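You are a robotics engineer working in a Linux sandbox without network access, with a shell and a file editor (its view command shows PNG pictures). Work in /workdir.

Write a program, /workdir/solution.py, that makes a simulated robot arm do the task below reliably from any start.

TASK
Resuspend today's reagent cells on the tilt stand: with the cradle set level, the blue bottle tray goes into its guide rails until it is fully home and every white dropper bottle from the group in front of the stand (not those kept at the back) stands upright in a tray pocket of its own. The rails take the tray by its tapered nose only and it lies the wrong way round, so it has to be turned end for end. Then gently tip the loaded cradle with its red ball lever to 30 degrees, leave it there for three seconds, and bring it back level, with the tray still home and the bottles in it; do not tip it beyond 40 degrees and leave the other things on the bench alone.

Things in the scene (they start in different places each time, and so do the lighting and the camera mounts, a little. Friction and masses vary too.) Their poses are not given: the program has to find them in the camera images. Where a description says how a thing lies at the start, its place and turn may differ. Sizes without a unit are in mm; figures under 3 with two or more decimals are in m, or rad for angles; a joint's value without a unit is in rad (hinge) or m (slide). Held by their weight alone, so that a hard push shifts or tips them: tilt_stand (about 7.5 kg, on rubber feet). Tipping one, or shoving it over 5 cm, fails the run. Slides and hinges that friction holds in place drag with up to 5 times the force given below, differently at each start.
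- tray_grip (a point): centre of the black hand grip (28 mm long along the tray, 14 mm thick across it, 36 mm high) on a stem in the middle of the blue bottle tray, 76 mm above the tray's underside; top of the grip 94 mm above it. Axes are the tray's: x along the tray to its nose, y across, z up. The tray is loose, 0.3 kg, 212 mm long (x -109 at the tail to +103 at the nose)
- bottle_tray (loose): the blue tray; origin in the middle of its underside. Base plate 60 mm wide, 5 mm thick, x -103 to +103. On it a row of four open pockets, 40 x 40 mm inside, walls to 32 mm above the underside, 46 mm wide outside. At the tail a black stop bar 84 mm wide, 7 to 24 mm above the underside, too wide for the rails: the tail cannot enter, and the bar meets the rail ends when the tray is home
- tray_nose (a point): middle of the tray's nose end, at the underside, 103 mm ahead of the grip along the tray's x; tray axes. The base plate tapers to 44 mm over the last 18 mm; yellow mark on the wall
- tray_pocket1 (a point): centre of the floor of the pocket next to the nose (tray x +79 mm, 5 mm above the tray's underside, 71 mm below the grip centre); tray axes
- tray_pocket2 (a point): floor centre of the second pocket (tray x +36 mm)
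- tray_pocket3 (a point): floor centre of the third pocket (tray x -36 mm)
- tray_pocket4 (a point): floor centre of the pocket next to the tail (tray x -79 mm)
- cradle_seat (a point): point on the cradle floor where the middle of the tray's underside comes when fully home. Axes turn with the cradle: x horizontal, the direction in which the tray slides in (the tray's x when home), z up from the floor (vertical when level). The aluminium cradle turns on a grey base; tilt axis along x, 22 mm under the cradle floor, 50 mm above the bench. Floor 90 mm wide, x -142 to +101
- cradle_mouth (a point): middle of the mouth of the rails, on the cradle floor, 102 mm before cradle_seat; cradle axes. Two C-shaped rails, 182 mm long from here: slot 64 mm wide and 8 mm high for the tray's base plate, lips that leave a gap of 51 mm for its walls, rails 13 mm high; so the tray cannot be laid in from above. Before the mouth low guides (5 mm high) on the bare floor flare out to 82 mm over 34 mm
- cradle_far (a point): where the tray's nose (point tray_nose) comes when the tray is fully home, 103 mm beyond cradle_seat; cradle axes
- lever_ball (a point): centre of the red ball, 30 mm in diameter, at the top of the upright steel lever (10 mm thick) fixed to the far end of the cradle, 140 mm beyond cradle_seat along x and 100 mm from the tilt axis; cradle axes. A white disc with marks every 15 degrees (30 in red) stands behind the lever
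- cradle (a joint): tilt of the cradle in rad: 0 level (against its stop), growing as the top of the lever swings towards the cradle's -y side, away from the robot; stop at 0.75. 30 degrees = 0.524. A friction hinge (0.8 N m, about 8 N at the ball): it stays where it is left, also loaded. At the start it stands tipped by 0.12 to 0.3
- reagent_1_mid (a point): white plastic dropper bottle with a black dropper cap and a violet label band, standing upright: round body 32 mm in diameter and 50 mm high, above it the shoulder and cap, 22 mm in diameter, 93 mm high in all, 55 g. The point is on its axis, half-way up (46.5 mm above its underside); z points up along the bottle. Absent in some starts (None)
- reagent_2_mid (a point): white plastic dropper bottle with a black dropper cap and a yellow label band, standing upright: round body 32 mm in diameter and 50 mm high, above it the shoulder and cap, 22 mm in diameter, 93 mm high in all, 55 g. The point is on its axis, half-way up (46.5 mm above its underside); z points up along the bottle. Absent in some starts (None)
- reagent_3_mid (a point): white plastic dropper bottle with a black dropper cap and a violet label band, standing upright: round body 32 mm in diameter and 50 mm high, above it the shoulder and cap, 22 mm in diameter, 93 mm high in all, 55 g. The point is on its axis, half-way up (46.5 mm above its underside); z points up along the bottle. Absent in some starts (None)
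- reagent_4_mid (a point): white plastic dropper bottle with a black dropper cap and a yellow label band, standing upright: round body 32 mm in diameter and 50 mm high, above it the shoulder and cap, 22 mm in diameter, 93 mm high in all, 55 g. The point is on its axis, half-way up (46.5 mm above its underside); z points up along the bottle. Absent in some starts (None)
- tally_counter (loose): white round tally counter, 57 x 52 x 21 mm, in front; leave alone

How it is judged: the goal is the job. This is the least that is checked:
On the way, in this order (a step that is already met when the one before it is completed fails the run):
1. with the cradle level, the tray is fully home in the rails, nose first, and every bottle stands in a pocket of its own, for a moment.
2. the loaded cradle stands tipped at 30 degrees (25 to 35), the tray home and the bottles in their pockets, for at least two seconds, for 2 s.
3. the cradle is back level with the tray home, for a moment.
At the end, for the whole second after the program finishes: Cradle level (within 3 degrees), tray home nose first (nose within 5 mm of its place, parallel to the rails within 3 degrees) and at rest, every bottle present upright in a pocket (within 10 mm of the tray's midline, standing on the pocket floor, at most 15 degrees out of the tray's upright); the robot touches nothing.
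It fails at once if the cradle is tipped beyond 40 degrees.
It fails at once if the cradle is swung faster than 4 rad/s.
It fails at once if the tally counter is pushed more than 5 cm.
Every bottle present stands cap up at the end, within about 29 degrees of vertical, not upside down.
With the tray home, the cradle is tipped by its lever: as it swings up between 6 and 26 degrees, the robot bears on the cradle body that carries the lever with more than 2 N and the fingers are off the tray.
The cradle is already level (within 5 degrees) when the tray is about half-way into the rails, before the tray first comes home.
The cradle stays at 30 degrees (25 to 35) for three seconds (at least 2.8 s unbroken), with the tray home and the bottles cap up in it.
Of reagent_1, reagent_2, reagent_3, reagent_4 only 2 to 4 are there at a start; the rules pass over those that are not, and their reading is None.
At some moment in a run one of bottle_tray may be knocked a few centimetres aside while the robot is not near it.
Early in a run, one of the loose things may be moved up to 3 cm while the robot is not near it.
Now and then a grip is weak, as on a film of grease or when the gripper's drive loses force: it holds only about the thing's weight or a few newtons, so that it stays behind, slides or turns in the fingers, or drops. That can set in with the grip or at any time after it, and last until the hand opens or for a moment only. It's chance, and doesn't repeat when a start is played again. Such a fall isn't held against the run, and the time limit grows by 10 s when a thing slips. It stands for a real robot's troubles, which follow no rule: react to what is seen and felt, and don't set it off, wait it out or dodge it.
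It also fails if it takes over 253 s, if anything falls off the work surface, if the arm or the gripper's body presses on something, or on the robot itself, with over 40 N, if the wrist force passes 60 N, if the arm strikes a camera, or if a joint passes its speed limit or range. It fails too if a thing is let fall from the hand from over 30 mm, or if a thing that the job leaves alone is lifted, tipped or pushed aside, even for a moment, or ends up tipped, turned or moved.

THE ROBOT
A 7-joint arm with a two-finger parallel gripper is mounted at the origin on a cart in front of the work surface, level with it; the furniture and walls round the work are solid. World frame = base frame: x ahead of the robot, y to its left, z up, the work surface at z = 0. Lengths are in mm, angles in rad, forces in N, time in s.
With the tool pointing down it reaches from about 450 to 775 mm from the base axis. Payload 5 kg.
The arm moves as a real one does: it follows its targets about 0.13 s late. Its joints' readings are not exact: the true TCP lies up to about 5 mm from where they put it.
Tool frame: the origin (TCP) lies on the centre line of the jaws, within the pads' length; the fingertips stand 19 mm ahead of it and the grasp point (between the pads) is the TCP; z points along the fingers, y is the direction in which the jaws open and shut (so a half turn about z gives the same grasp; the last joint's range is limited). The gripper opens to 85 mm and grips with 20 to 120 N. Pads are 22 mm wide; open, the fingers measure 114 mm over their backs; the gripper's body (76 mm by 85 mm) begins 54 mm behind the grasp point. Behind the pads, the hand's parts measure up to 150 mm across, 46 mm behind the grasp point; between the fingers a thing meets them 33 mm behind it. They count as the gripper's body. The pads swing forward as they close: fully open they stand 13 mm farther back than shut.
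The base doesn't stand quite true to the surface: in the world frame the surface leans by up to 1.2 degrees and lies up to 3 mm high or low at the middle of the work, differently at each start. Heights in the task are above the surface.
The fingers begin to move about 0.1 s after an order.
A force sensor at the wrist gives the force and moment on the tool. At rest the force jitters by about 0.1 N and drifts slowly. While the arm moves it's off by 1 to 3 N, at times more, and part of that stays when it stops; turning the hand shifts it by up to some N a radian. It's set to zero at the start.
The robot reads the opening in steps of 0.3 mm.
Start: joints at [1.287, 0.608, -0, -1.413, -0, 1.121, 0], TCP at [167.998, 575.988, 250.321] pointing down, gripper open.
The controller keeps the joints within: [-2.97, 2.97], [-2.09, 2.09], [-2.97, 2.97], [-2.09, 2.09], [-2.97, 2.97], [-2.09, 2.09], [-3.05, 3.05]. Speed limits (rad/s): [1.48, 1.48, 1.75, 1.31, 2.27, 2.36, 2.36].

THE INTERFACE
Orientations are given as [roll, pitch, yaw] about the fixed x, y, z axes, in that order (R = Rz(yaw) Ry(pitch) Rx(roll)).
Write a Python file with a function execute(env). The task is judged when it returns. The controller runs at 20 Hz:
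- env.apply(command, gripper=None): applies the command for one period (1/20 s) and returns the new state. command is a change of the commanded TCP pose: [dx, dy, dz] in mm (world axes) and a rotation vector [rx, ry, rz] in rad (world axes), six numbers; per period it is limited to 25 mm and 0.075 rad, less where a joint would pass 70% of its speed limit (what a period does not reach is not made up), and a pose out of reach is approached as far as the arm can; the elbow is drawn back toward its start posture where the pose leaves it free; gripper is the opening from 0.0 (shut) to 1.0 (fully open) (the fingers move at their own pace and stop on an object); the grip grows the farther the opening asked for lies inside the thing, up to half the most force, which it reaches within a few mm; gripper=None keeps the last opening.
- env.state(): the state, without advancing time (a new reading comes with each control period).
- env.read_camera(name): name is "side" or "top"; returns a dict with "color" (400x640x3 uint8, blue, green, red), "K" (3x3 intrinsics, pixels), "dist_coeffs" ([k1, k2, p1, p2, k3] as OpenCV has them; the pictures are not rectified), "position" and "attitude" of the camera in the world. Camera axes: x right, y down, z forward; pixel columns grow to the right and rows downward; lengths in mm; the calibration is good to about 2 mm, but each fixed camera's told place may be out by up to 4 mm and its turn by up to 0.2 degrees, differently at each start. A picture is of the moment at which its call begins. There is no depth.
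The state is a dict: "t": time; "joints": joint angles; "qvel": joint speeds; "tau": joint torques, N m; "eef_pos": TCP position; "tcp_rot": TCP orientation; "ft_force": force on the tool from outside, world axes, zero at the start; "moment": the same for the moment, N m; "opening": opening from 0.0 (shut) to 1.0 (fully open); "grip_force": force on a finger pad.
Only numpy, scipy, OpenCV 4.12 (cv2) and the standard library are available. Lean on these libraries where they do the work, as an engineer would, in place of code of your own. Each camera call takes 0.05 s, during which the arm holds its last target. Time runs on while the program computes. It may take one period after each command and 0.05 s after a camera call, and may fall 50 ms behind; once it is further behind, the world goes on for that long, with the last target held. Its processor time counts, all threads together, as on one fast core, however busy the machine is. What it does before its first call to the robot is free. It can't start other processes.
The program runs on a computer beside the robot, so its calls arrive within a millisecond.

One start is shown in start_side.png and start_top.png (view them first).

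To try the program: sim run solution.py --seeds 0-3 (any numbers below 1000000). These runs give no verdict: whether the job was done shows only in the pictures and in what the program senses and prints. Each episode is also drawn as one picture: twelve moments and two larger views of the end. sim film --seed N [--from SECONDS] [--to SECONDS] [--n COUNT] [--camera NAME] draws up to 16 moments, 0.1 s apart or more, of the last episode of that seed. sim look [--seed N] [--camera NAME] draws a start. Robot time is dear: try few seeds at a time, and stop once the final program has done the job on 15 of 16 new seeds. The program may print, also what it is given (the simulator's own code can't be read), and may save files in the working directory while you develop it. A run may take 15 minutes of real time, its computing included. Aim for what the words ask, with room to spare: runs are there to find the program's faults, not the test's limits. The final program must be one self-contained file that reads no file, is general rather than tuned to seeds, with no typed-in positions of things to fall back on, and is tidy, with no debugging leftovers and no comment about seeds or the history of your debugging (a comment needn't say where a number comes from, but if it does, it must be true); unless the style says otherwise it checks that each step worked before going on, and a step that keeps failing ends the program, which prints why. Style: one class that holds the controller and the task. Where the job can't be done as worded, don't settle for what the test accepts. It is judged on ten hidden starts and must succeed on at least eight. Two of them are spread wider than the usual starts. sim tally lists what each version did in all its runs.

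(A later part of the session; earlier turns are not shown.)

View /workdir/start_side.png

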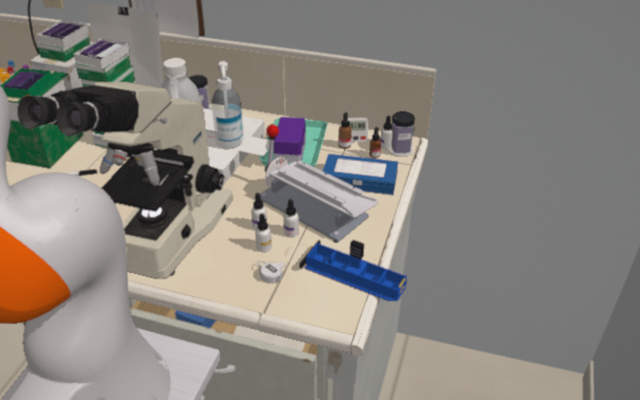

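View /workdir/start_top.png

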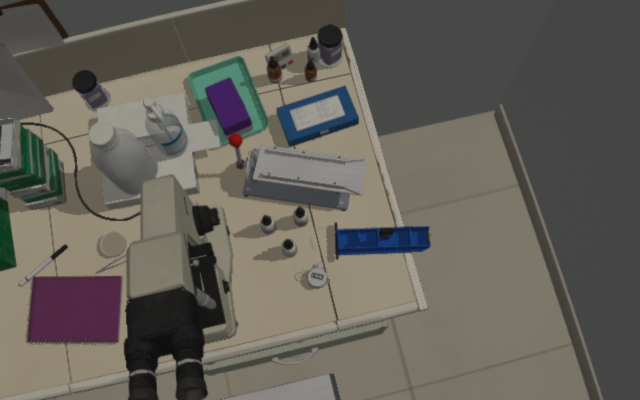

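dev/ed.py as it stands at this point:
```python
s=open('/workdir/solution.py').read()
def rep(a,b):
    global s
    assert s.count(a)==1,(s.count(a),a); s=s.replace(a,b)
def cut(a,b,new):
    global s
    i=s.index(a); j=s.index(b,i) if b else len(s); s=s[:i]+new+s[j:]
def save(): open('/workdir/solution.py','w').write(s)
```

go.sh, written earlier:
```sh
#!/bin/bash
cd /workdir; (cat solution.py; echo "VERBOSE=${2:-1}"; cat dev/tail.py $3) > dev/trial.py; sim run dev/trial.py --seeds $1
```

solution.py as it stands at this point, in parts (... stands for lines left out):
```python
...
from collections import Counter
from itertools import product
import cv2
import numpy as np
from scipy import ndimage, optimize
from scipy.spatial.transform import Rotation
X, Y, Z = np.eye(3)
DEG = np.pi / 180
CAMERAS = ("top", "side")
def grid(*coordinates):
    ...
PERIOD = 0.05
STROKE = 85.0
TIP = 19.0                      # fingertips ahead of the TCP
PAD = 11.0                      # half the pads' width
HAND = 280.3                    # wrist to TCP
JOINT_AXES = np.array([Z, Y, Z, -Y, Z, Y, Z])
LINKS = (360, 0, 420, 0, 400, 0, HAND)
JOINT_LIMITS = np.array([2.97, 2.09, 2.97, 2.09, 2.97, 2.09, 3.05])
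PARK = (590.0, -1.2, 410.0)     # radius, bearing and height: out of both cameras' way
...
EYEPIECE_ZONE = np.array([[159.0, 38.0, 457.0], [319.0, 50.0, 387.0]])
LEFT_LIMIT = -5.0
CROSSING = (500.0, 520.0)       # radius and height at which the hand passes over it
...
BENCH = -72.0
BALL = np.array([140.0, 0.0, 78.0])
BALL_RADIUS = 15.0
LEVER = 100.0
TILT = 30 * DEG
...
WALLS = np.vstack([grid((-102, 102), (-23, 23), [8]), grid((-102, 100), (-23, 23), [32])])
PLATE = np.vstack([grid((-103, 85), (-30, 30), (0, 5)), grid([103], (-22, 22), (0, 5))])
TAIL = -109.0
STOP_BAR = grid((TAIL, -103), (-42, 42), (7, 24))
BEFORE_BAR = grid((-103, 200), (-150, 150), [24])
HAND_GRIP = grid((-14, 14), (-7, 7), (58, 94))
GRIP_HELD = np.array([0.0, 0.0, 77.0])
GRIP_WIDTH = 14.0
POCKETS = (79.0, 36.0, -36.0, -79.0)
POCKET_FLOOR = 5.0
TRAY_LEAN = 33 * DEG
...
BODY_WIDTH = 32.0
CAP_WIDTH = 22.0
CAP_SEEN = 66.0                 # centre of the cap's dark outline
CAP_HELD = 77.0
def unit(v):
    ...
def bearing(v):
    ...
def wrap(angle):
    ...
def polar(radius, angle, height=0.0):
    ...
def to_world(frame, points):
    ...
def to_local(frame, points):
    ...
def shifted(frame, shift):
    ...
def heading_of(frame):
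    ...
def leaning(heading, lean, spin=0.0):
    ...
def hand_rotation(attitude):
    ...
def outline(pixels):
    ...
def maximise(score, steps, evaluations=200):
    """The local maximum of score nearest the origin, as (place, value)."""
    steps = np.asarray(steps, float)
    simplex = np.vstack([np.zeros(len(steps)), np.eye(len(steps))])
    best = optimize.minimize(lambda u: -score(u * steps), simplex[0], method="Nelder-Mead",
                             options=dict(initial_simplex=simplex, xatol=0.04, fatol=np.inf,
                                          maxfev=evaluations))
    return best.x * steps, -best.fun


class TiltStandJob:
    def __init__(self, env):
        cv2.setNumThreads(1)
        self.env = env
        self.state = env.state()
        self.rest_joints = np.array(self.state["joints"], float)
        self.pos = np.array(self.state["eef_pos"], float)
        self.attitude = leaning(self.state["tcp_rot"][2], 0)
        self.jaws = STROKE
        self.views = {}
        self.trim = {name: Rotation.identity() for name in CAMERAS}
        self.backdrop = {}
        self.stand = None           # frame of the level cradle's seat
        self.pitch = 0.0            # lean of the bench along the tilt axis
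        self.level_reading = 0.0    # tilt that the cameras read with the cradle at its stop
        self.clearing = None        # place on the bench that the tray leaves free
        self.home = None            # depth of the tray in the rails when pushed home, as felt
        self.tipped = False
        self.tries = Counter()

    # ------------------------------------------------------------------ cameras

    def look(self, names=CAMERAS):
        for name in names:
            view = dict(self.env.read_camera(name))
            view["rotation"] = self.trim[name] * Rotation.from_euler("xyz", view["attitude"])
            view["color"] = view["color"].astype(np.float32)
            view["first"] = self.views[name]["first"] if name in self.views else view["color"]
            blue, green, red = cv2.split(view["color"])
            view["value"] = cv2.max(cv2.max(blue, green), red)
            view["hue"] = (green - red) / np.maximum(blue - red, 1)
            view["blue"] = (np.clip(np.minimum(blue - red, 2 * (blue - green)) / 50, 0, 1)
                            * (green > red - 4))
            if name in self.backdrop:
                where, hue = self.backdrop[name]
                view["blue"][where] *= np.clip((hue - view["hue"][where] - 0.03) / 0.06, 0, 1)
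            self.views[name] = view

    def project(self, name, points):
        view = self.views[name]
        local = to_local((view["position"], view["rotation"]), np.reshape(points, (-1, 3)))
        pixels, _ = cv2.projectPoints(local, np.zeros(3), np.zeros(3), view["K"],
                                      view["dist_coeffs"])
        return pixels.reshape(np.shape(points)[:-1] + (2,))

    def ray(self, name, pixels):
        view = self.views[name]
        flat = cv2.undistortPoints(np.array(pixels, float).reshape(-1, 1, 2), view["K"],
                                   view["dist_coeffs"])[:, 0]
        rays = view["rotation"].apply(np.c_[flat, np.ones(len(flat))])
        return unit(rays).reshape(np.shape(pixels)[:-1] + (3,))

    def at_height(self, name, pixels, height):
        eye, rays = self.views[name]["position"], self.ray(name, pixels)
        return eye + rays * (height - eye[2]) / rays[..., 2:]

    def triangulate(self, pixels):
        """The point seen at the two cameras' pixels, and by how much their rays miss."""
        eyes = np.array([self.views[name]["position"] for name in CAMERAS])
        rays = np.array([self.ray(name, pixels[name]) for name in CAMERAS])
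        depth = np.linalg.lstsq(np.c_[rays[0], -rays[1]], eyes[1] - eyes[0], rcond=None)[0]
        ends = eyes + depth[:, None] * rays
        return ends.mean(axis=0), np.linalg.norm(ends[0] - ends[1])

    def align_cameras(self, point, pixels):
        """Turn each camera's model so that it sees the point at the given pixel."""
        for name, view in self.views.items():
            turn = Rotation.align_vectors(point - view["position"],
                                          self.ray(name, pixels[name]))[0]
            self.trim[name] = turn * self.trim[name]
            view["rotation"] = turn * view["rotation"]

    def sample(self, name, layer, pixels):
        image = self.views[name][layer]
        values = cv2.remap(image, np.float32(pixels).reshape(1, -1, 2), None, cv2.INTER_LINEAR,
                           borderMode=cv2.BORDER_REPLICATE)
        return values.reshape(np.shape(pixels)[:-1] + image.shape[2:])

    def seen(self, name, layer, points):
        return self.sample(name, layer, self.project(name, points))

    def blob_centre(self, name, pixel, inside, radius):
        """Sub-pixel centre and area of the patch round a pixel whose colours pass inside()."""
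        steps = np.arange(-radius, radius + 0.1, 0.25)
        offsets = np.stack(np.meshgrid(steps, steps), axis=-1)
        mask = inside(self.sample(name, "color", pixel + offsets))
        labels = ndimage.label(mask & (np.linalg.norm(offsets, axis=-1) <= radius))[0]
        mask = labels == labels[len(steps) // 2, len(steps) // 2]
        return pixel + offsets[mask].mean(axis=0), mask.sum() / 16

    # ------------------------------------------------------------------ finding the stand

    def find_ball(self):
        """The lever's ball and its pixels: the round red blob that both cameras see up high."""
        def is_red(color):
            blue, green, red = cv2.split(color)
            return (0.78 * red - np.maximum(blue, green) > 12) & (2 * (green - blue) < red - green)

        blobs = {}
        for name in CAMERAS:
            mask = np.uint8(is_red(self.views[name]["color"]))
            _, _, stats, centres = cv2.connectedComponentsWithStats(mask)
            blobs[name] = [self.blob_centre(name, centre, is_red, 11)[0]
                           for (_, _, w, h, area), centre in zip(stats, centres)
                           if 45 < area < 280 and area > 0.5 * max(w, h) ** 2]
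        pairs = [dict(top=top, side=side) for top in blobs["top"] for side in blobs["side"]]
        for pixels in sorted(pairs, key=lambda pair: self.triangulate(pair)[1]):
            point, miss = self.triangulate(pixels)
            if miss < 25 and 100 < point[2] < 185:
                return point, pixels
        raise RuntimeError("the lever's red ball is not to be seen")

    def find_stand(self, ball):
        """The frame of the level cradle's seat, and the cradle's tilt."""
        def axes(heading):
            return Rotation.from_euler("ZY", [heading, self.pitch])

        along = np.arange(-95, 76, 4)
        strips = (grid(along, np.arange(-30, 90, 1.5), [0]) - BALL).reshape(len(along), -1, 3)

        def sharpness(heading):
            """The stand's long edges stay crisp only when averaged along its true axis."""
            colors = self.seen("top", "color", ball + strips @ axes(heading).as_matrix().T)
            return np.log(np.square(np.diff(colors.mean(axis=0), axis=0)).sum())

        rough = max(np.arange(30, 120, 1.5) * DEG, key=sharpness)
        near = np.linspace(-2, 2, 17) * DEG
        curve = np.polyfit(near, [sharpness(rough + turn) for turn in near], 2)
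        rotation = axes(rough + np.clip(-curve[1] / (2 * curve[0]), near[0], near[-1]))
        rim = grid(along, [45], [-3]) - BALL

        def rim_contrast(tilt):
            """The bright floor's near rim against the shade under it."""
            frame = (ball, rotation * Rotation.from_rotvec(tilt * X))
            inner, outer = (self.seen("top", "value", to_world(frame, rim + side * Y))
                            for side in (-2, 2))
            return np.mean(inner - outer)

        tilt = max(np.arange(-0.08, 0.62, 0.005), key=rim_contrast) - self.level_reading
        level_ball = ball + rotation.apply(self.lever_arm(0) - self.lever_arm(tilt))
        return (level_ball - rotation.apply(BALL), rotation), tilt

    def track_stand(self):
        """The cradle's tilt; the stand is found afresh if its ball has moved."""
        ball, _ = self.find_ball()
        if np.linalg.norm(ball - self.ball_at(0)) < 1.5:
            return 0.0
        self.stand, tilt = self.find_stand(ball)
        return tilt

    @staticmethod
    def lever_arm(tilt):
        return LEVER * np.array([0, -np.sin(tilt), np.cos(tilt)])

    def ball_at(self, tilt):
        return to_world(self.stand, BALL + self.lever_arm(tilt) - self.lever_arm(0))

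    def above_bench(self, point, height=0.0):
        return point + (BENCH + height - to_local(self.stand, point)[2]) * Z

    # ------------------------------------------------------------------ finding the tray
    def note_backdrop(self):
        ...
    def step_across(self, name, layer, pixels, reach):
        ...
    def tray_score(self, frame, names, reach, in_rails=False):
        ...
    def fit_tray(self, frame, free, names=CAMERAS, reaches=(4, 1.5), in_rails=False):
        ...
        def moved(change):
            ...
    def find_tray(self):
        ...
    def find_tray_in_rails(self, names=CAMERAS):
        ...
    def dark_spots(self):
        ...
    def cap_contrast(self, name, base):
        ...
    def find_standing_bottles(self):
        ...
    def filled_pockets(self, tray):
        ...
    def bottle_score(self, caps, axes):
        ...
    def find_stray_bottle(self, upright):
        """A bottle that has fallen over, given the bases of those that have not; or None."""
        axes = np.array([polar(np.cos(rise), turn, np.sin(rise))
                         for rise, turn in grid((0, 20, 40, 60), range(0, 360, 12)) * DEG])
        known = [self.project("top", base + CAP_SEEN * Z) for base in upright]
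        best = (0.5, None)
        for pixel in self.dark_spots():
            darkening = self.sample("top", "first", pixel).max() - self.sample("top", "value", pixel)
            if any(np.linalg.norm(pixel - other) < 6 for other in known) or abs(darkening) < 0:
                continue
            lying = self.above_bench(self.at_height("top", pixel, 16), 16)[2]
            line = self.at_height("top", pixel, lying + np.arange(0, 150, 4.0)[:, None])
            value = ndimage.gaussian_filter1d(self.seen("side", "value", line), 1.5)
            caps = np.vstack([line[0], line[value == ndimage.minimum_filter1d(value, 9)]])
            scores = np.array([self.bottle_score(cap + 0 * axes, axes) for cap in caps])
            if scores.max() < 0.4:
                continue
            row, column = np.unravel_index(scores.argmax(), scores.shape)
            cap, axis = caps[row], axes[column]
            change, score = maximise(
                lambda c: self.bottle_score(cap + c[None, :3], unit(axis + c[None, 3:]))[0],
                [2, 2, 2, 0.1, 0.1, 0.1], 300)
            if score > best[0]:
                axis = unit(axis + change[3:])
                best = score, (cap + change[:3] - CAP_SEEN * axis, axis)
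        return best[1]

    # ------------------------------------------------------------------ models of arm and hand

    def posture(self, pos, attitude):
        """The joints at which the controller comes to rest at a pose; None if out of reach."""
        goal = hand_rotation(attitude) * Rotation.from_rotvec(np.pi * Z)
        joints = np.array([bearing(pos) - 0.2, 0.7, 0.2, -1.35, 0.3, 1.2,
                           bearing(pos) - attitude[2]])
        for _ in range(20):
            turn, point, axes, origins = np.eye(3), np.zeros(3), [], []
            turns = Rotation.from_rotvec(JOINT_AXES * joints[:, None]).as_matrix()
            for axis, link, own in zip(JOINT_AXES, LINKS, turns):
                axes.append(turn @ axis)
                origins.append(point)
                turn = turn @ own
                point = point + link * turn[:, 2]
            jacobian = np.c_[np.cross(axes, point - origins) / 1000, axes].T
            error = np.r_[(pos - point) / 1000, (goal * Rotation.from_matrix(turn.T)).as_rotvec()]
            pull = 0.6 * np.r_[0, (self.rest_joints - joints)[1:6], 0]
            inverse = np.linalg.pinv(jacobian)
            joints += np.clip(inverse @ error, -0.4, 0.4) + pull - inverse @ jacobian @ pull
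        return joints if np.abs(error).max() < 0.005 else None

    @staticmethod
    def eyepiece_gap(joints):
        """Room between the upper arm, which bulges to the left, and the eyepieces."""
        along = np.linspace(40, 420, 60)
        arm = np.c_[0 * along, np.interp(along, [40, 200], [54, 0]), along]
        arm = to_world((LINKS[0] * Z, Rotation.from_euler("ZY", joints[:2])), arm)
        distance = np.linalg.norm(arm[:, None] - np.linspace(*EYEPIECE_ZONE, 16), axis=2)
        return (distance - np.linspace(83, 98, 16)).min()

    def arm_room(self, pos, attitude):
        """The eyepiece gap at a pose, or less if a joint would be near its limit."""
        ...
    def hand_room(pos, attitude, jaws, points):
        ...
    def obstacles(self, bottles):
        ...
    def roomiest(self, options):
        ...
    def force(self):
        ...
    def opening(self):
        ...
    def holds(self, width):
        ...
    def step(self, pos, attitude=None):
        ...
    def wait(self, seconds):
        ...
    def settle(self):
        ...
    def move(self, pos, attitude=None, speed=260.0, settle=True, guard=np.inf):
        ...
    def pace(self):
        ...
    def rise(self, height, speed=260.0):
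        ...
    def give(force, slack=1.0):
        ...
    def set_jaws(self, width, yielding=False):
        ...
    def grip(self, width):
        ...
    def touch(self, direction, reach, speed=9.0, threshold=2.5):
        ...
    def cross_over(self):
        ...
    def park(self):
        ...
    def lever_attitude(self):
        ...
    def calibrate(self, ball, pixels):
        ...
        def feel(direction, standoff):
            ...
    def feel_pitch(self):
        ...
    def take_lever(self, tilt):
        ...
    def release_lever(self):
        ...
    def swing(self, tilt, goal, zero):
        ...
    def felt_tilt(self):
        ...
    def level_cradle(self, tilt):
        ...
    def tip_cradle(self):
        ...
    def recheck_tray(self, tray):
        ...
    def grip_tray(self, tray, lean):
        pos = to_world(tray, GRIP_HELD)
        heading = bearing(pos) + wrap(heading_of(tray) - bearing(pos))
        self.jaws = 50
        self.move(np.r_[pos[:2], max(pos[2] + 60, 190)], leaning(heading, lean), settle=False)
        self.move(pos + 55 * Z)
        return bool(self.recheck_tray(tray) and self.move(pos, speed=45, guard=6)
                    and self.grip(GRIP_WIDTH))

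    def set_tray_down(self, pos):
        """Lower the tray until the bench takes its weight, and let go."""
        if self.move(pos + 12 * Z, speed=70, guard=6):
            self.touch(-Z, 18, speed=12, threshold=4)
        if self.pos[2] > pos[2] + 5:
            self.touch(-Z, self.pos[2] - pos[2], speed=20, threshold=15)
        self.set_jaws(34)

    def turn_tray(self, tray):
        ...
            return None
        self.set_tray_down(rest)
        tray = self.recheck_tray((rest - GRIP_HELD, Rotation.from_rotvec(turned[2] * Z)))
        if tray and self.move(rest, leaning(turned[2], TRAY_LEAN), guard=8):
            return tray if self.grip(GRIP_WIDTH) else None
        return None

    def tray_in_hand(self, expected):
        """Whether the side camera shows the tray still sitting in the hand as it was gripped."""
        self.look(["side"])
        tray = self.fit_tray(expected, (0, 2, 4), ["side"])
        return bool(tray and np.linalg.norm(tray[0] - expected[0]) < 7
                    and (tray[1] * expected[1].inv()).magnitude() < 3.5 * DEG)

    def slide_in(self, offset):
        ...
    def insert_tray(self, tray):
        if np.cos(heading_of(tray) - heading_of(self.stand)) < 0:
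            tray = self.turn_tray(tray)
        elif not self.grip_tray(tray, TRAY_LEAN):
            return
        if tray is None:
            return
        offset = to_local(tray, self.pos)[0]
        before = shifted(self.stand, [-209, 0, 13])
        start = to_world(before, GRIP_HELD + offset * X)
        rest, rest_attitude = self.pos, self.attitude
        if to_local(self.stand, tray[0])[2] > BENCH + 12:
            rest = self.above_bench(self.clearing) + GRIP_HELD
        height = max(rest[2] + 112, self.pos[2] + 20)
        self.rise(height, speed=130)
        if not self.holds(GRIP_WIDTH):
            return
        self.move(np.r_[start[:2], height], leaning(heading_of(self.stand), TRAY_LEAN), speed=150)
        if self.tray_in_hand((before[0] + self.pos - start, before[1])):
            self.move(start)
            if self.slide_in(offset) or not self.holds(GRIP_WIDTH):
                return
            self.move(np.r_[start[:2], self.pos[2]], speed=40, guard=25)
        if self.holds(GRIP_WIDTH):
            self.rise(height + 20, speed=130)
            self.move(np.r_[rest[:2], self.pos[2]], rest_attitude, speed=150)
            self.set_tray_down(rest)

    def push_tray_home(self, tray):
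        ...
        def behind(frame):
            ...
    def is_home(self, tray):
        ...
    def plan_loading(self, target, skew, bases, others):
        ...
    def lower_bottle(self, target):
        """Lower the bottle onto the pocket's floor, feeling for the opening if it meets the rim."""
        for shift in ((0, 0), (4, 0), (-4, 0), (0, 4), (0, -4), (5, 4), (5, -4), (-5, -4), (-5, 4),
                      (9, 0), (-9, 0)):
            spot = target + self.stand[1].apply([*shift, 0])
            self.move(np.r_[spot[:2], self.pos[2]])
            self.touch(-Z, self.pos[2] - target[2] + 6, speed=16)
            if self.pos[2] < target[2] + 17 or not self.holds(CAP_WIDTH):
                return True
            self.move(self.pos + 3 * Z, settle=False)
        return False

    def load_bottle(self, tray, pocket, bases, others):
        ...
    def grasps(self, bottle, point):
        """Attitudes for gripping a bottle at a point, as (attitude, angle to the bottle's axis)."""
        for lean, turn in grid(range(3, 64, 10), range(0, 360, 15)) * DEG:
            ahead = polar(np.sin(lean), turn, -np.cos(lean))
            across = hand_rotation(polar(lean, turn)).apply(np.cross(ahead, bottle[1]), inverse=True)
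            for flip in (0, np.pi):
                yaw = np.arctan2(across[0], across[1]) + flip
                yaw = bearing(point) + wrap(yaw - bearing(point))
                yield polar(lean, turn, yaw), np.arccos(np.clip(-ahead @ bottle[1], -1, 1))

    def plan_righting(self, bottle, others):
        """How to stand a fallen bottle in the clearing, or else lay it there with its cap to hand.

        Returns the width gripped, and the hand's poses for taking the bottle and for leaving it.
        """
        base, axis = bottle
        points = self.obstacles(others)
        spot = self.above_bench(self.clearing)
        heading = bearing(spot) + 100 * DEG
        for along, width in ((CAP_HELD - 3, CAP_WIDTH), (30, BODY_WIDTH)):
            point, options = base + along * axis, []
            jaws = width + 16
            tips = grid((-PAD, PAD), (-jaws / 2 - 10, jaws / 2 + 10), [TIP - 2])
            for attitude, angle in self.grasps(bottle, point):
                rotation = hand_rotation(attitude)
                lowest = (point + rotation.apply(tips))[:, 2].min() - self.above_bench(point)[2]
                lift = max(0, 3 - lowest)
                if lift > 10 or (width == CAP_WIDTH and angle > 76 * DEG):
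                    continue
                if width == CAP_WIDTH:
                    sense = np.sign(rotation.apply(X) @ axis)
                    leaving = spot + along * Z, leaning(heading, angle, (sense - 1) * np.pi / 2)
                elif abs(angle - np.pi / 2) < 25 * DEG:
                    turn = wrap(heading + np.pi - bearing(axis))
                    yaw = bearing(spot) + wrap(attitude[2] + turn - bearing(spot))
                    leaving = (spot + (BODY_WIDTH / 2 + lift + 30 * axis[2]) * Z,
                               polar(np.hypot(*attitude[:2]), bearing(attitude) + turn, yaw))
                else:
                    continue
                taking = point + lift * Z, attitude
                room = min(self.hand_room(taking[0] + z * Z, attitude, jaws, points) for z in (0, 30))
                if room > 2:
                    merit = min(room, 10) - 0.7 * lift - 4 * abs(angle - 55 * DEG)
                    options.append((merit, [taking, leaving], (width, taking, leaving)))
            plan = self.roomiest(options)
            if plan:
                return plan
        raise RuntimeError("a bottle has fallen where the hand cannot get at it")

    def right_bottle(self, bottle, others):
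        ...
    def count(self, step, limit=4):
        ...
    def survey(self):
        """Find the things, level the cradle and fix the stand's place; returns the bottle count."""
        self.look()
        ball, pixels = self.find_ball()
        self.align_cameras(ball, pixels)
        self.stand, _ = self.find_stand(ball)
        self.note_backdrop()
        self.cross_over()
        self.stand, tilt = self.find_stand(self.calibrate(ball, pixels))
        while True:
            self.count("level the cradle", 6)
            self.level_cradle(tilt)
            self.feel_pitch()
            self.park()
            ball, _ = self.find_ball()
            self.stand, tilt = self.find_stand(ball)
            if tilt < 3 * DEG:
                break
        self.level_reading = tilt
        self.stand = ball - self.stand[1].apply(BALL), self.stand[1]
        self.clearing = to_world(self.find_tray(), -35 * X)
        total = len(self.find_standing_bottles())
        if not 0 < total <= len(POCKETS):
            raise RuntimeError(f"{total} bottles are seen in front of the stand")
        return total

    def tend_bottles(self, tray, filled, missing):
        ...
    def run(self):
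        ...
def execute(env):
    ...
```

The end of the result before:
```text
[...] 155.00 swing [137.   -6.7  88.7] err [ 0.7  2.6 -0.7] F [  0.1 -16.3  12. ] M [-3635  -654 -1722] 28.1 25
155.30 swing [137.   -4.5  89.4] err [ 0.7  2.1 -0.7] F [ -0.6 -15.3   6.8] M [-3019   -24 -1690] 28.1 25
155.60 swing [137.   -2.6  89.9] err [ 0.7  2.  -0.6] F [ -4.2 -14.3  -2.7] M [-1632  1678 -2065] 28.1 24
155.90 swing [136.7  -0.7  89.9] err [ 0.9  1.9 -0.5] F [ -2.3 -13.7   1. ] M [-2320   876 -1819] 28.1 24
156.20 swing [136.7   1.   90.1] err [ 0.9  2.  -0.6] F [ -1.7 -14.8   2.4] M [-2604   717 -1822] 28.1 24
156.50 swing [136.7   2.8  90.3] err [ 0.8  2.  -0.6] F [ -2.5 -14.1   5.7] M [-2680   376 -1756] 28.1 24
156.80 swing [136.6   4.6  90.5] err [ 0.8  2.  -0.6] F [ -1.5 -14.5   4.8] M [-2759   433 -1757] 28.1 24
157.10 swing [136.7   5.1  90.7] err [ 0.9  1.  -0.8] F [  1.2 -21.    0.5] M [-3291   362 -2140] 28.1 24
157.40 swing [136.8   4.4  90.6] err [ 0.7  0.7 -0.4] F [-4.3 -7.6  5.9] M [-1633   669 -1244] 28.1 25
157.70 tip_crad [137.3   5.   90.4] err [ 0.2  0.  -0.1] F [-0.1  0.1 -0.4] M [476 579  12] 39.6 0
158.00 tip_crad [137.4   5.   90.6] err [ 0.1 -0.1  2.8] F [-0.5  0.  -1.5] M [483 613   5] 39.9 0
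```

```bash
cd /workdir/dev; python3 - <<'E'
from ed import *
rep("        self.clearing = None        # place on the bench that the tray leaves free\n","        self.berth = None           # frame in which the tray lay at the start\n")
rep("best = (0.5, None)","best = (0.64, None)")
rep("or abs(darkening) < 0:","or darkening < 10:")
cut("    def set_tray_down","    def tray_in_hand",'''    def set_tray_down(self, attitude, expected=None):
        """Carry the tray to its berth, lower it until the bench takes its weight, and let go."""
        rest = to_world(self.berth, GRIP_HELD)
        self.move(np.r_[rest[:2], self.pos[2]], attitude, speed=150)
        unslipped = expected and self.tray_in_hand((expected[0] + self.pos - rest, expected[1]))
        margin = 8 if unslipped else 45
        self.move(rest + margin * Z, speed=100 if unslipped else 40)
        self.touch(-Z, margin + 8, speed=10, threshold=4)
        if self.pos[2] > rest[2] + 5:
            self.touch(-Z, self.pos[2] - rest[2], speed=12, threshold=15)
        self.set_jaws(34)

    def turn_tray(self, tray):
        """Turn the tray end for end above its neighbours and grip it anew with a leaning hand."""
        pos, rest = to_world(tray, GRIP_HELD), to_world(self.berth, GRIP_HELD)
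        heading = wrap(heading_of(self.berth) + np.pi)

        def room(lean):
            return min(self.arm_room(pos, leaning(self.reachable(heading_of(tray), pos), lean)),
                       self.arm_room(rest, leaning(heading, lean)), 17)

        lean = max(np.arange(0, -16, -3) * DEG, key=room)
        if not self.grip_tray(tray, lean):
            return None
        self.rise(rest[2] + 112, speed=130)
        if not self.holds(GRIP_WIDTH):
            return None
        turned = self.berth[0], Rotation.from_rotvec(heading * Z)
        self.set_tray_down(leaning(heading, lean), turned)
        tray = self.recheck_tray(turned)
        if tray and self.move(rest, leaning(heading, TRAY_LEAN), guard=8):
            return tray if self.grip(GRIP_WIDTH) else None
        return None

''')
rep('''        self.move(np.r_[rest[:2], self.pos[2]], attitude, speed=150)
        unslipped''','''        self.move(np.r_[rest[:2], self.pos[2]], attitude, speed=150)
        if not self.holds(GRIP_WIDTH):
            return False
        unslipped''')
rep('''        self.set_jaws(34)
''','''        self.set_jaws(34)
        return True
''')
rep('''        self.set_tray_down(leaning(heading, lean), turned)
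        tray = self.recheck_tray(turned)
''','''        tray = self.set_tray_down(leaning(heading, lean), turned) and self.recheck_tray(turned)
''')
rep("        heading = bearing(pos) + wrap(heading_of(tray) - bearing(pos))\n","        heading = self.reachable(heading_of(tray), pos)\n")
rep('''                yaw = np.arctan2(across[0], across[1]) + flip
                yaw = bearing(point) + wrap(yaw - bearing(point))
''','''                yaw = self.reachable(np.arctan2(across[0], across[1]) + flip, point)
''')
rep("yaw = bearing(spot) + wrap(attitude[2] + turn - bearing(spot))","yaw = self.reachable(attitude[2] + turn, spot)")
rep('''    def posture(self''','''    @staticmethod
    def reachable(yaw, pos):
        """The same yaw, on the turn that the last joint can reach at a place."""
        return bearing(pos) + wrap(yaw - bearing(pos))

    def posture(self''')
cut("        rest, rest_attitude = self.pos","        self.rise(height, speed=130)","        height = max(self.berth[0][2] + GRIP_HELD[2] + 112, self.pos[2] + 20)\n")
rep('''            self.move(np.r_[rest[:2], self.pos[2]], rest_attitude, speed=150)
            self.set_tray_down(rest)
''','''            self.set_tray_down(leaning(wrap(heading_of(self.berth) + np.pi), TRAY_LEAN))
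''')
rep("spot = self.above_bench(self.clearing)","spot = self.above_bench(to_world(self.berth, -25 * X))")
rep("in the clearing, or else","in the tray's berth, or")
rep("        self.clearing = to_world(self.find_tray(), -35 * X)\n","")
rep('''(self.calibrate(ball, pixels))
''','''(self.calibrate(ball, pixels))
        tray = self.find_tray()
        self.berth = tray[0], Rotation.from_rotvec(heading_of(tray) * Z)
''')
rep('''            self.touch(-Z, self.pos[2] - target[2] + 6, speed=16)
''','''            if self.touch(-Z, self.pos[2] - target[2] - 3, speed=16) is None:
                self.touch(-Z, 10, speed=7)
''')
save()
E
cat > hook_hold.py <<'E'
def HOOK(j):
    w=j.wait
    def wait(s):
        if s==3.0: j.env.read_camera('side'); j.env.shots[-1]=(j.state['t'],'hold',j.env.shots[-1][2])
        w(s)
    j.wait=wait
E
./go.sh 2-5 0 dev/hook_hold.py
```

```text
seed 2: ran (151.58 s, 1.18 s of it while the program computed)
  peaks (forces smoothed over 0.04 s; joint_speed as a share of its limit): {'wrist_N': 24.14, 'joint_speed': 0.7}
  printed:
    id 93859 mingap (np.float64(15.9), 36.4, 'grip_tray') {'level the cradle': 1, 'put the tray into the rails': 1, 'push the tray home': 1, 'load bottle 1': 1, 'load bottle 2': 1, 'load bottle 3': 1, 'load bottle 4': 1, 'tip the cradle': 1}
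    150.0-150.0 find_tray_in_rails -> F([ 598.8 -220.6   77.9] [66.7 -1.  -0. ] loc[-2.   2.5  3.4])
    150.0-150.0 filled_pockets -> (79.000, 36.000, -36.000, -79.000)
    END OK
seed 3: ran (157.78 s, 1.48 s of it while the program computed)
  peaks (forces smoothed over 0.04 s; joint_speed as a share of its limit): {'wrist_N': 22.44, 'joint_speed': 0.7}
  printed:
    id 86864 mingap (np.float64(17.7), 36.2, 'grip_tray') {'level the cradle': 1, 'put the tray into the rails': 2, 'push the tray home': 1, 'load bottle 1': 1, 'load bottle 2': 1, 'load bottle 3': 1, 'load bottle 4': 1, 'tip the cradle': 1}
    156.1-156.1 find_tray_in_rails -> F([ 576.  -209.2   75.9] [74.1 -0.8 -0. ] loc[-0.5  0.5  1.4])
    156.1-156.1 filled_pockets -> (79.000, 36.000, -36.000, -79.000)
    END OK
seed 4: ran (149.41 s, 0.91 s of it while the program computed)
  peaks (forces smoothed over 0.04 s; joint_speed as a share of its limit): {'wrist_N': 21.78, 'joint_speed': 0.7}
  printed:
    id 31997 mingap (np.float64(16.7), 35.6, 'grip_tray') {'level the cradle': 1, 'put the tray into the rails': 1, 'push the tray home': 1, 'load bottle 1': 1, 'load bottle 2': 1, 'load bottle 3': 1, 'load bottle 4': 1, 'tip the cradle': 1}
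    147.9-147.9 find_tray_in_rails -> F([ 580.6 -248.1   77.2] [76.7  0.3  0. ] loc[-0.2 -0.1  0.8])
    147.9-147.9 filled_pockets -> (79.000, 36.000, -36.000, -79.000)
    END OK
seed 5: ran (151.02 s, 1.07 s of it while the program computed)
  peaks (forces smoothed over 0.04 s; joint_speed as a share of its limit): {'wrist_N': 20.39, 'joint_speed': 0.7}
  printed:
    id 90311 mingap (np.float64(15.0), 36.8, 'grip_tray') {'level the cradle': 1, 'put the tray into the rails': 1, 'push the tray home': 1, 'load bottle 1': 1, 'load bottle 2': 1, 'load bottle 3': 1, 'load bottle 4': 1, 'tip the cradle': 1}
    149.4-149.4 find_tray_in_rails -> F([ 566.  -246.7   76. ] [76.9 -1.1  0. ] loc[ 0.  -0.1  2.1])
    149.4-149.4 filled_pockets -> (79.000, 36.000, -36.000, -79.000)
    END OK
seed 2 drawn, picture: /workdir/pics/film_23_2.png
seed 3 drawn, picture: /workdir/pics/film_23_3.png
seed 4 drawn, picture: /workdir/pics/film_23_4.png
seed 5 drawn, picture: /workdir/pics/film_23_5.png
4 run
```

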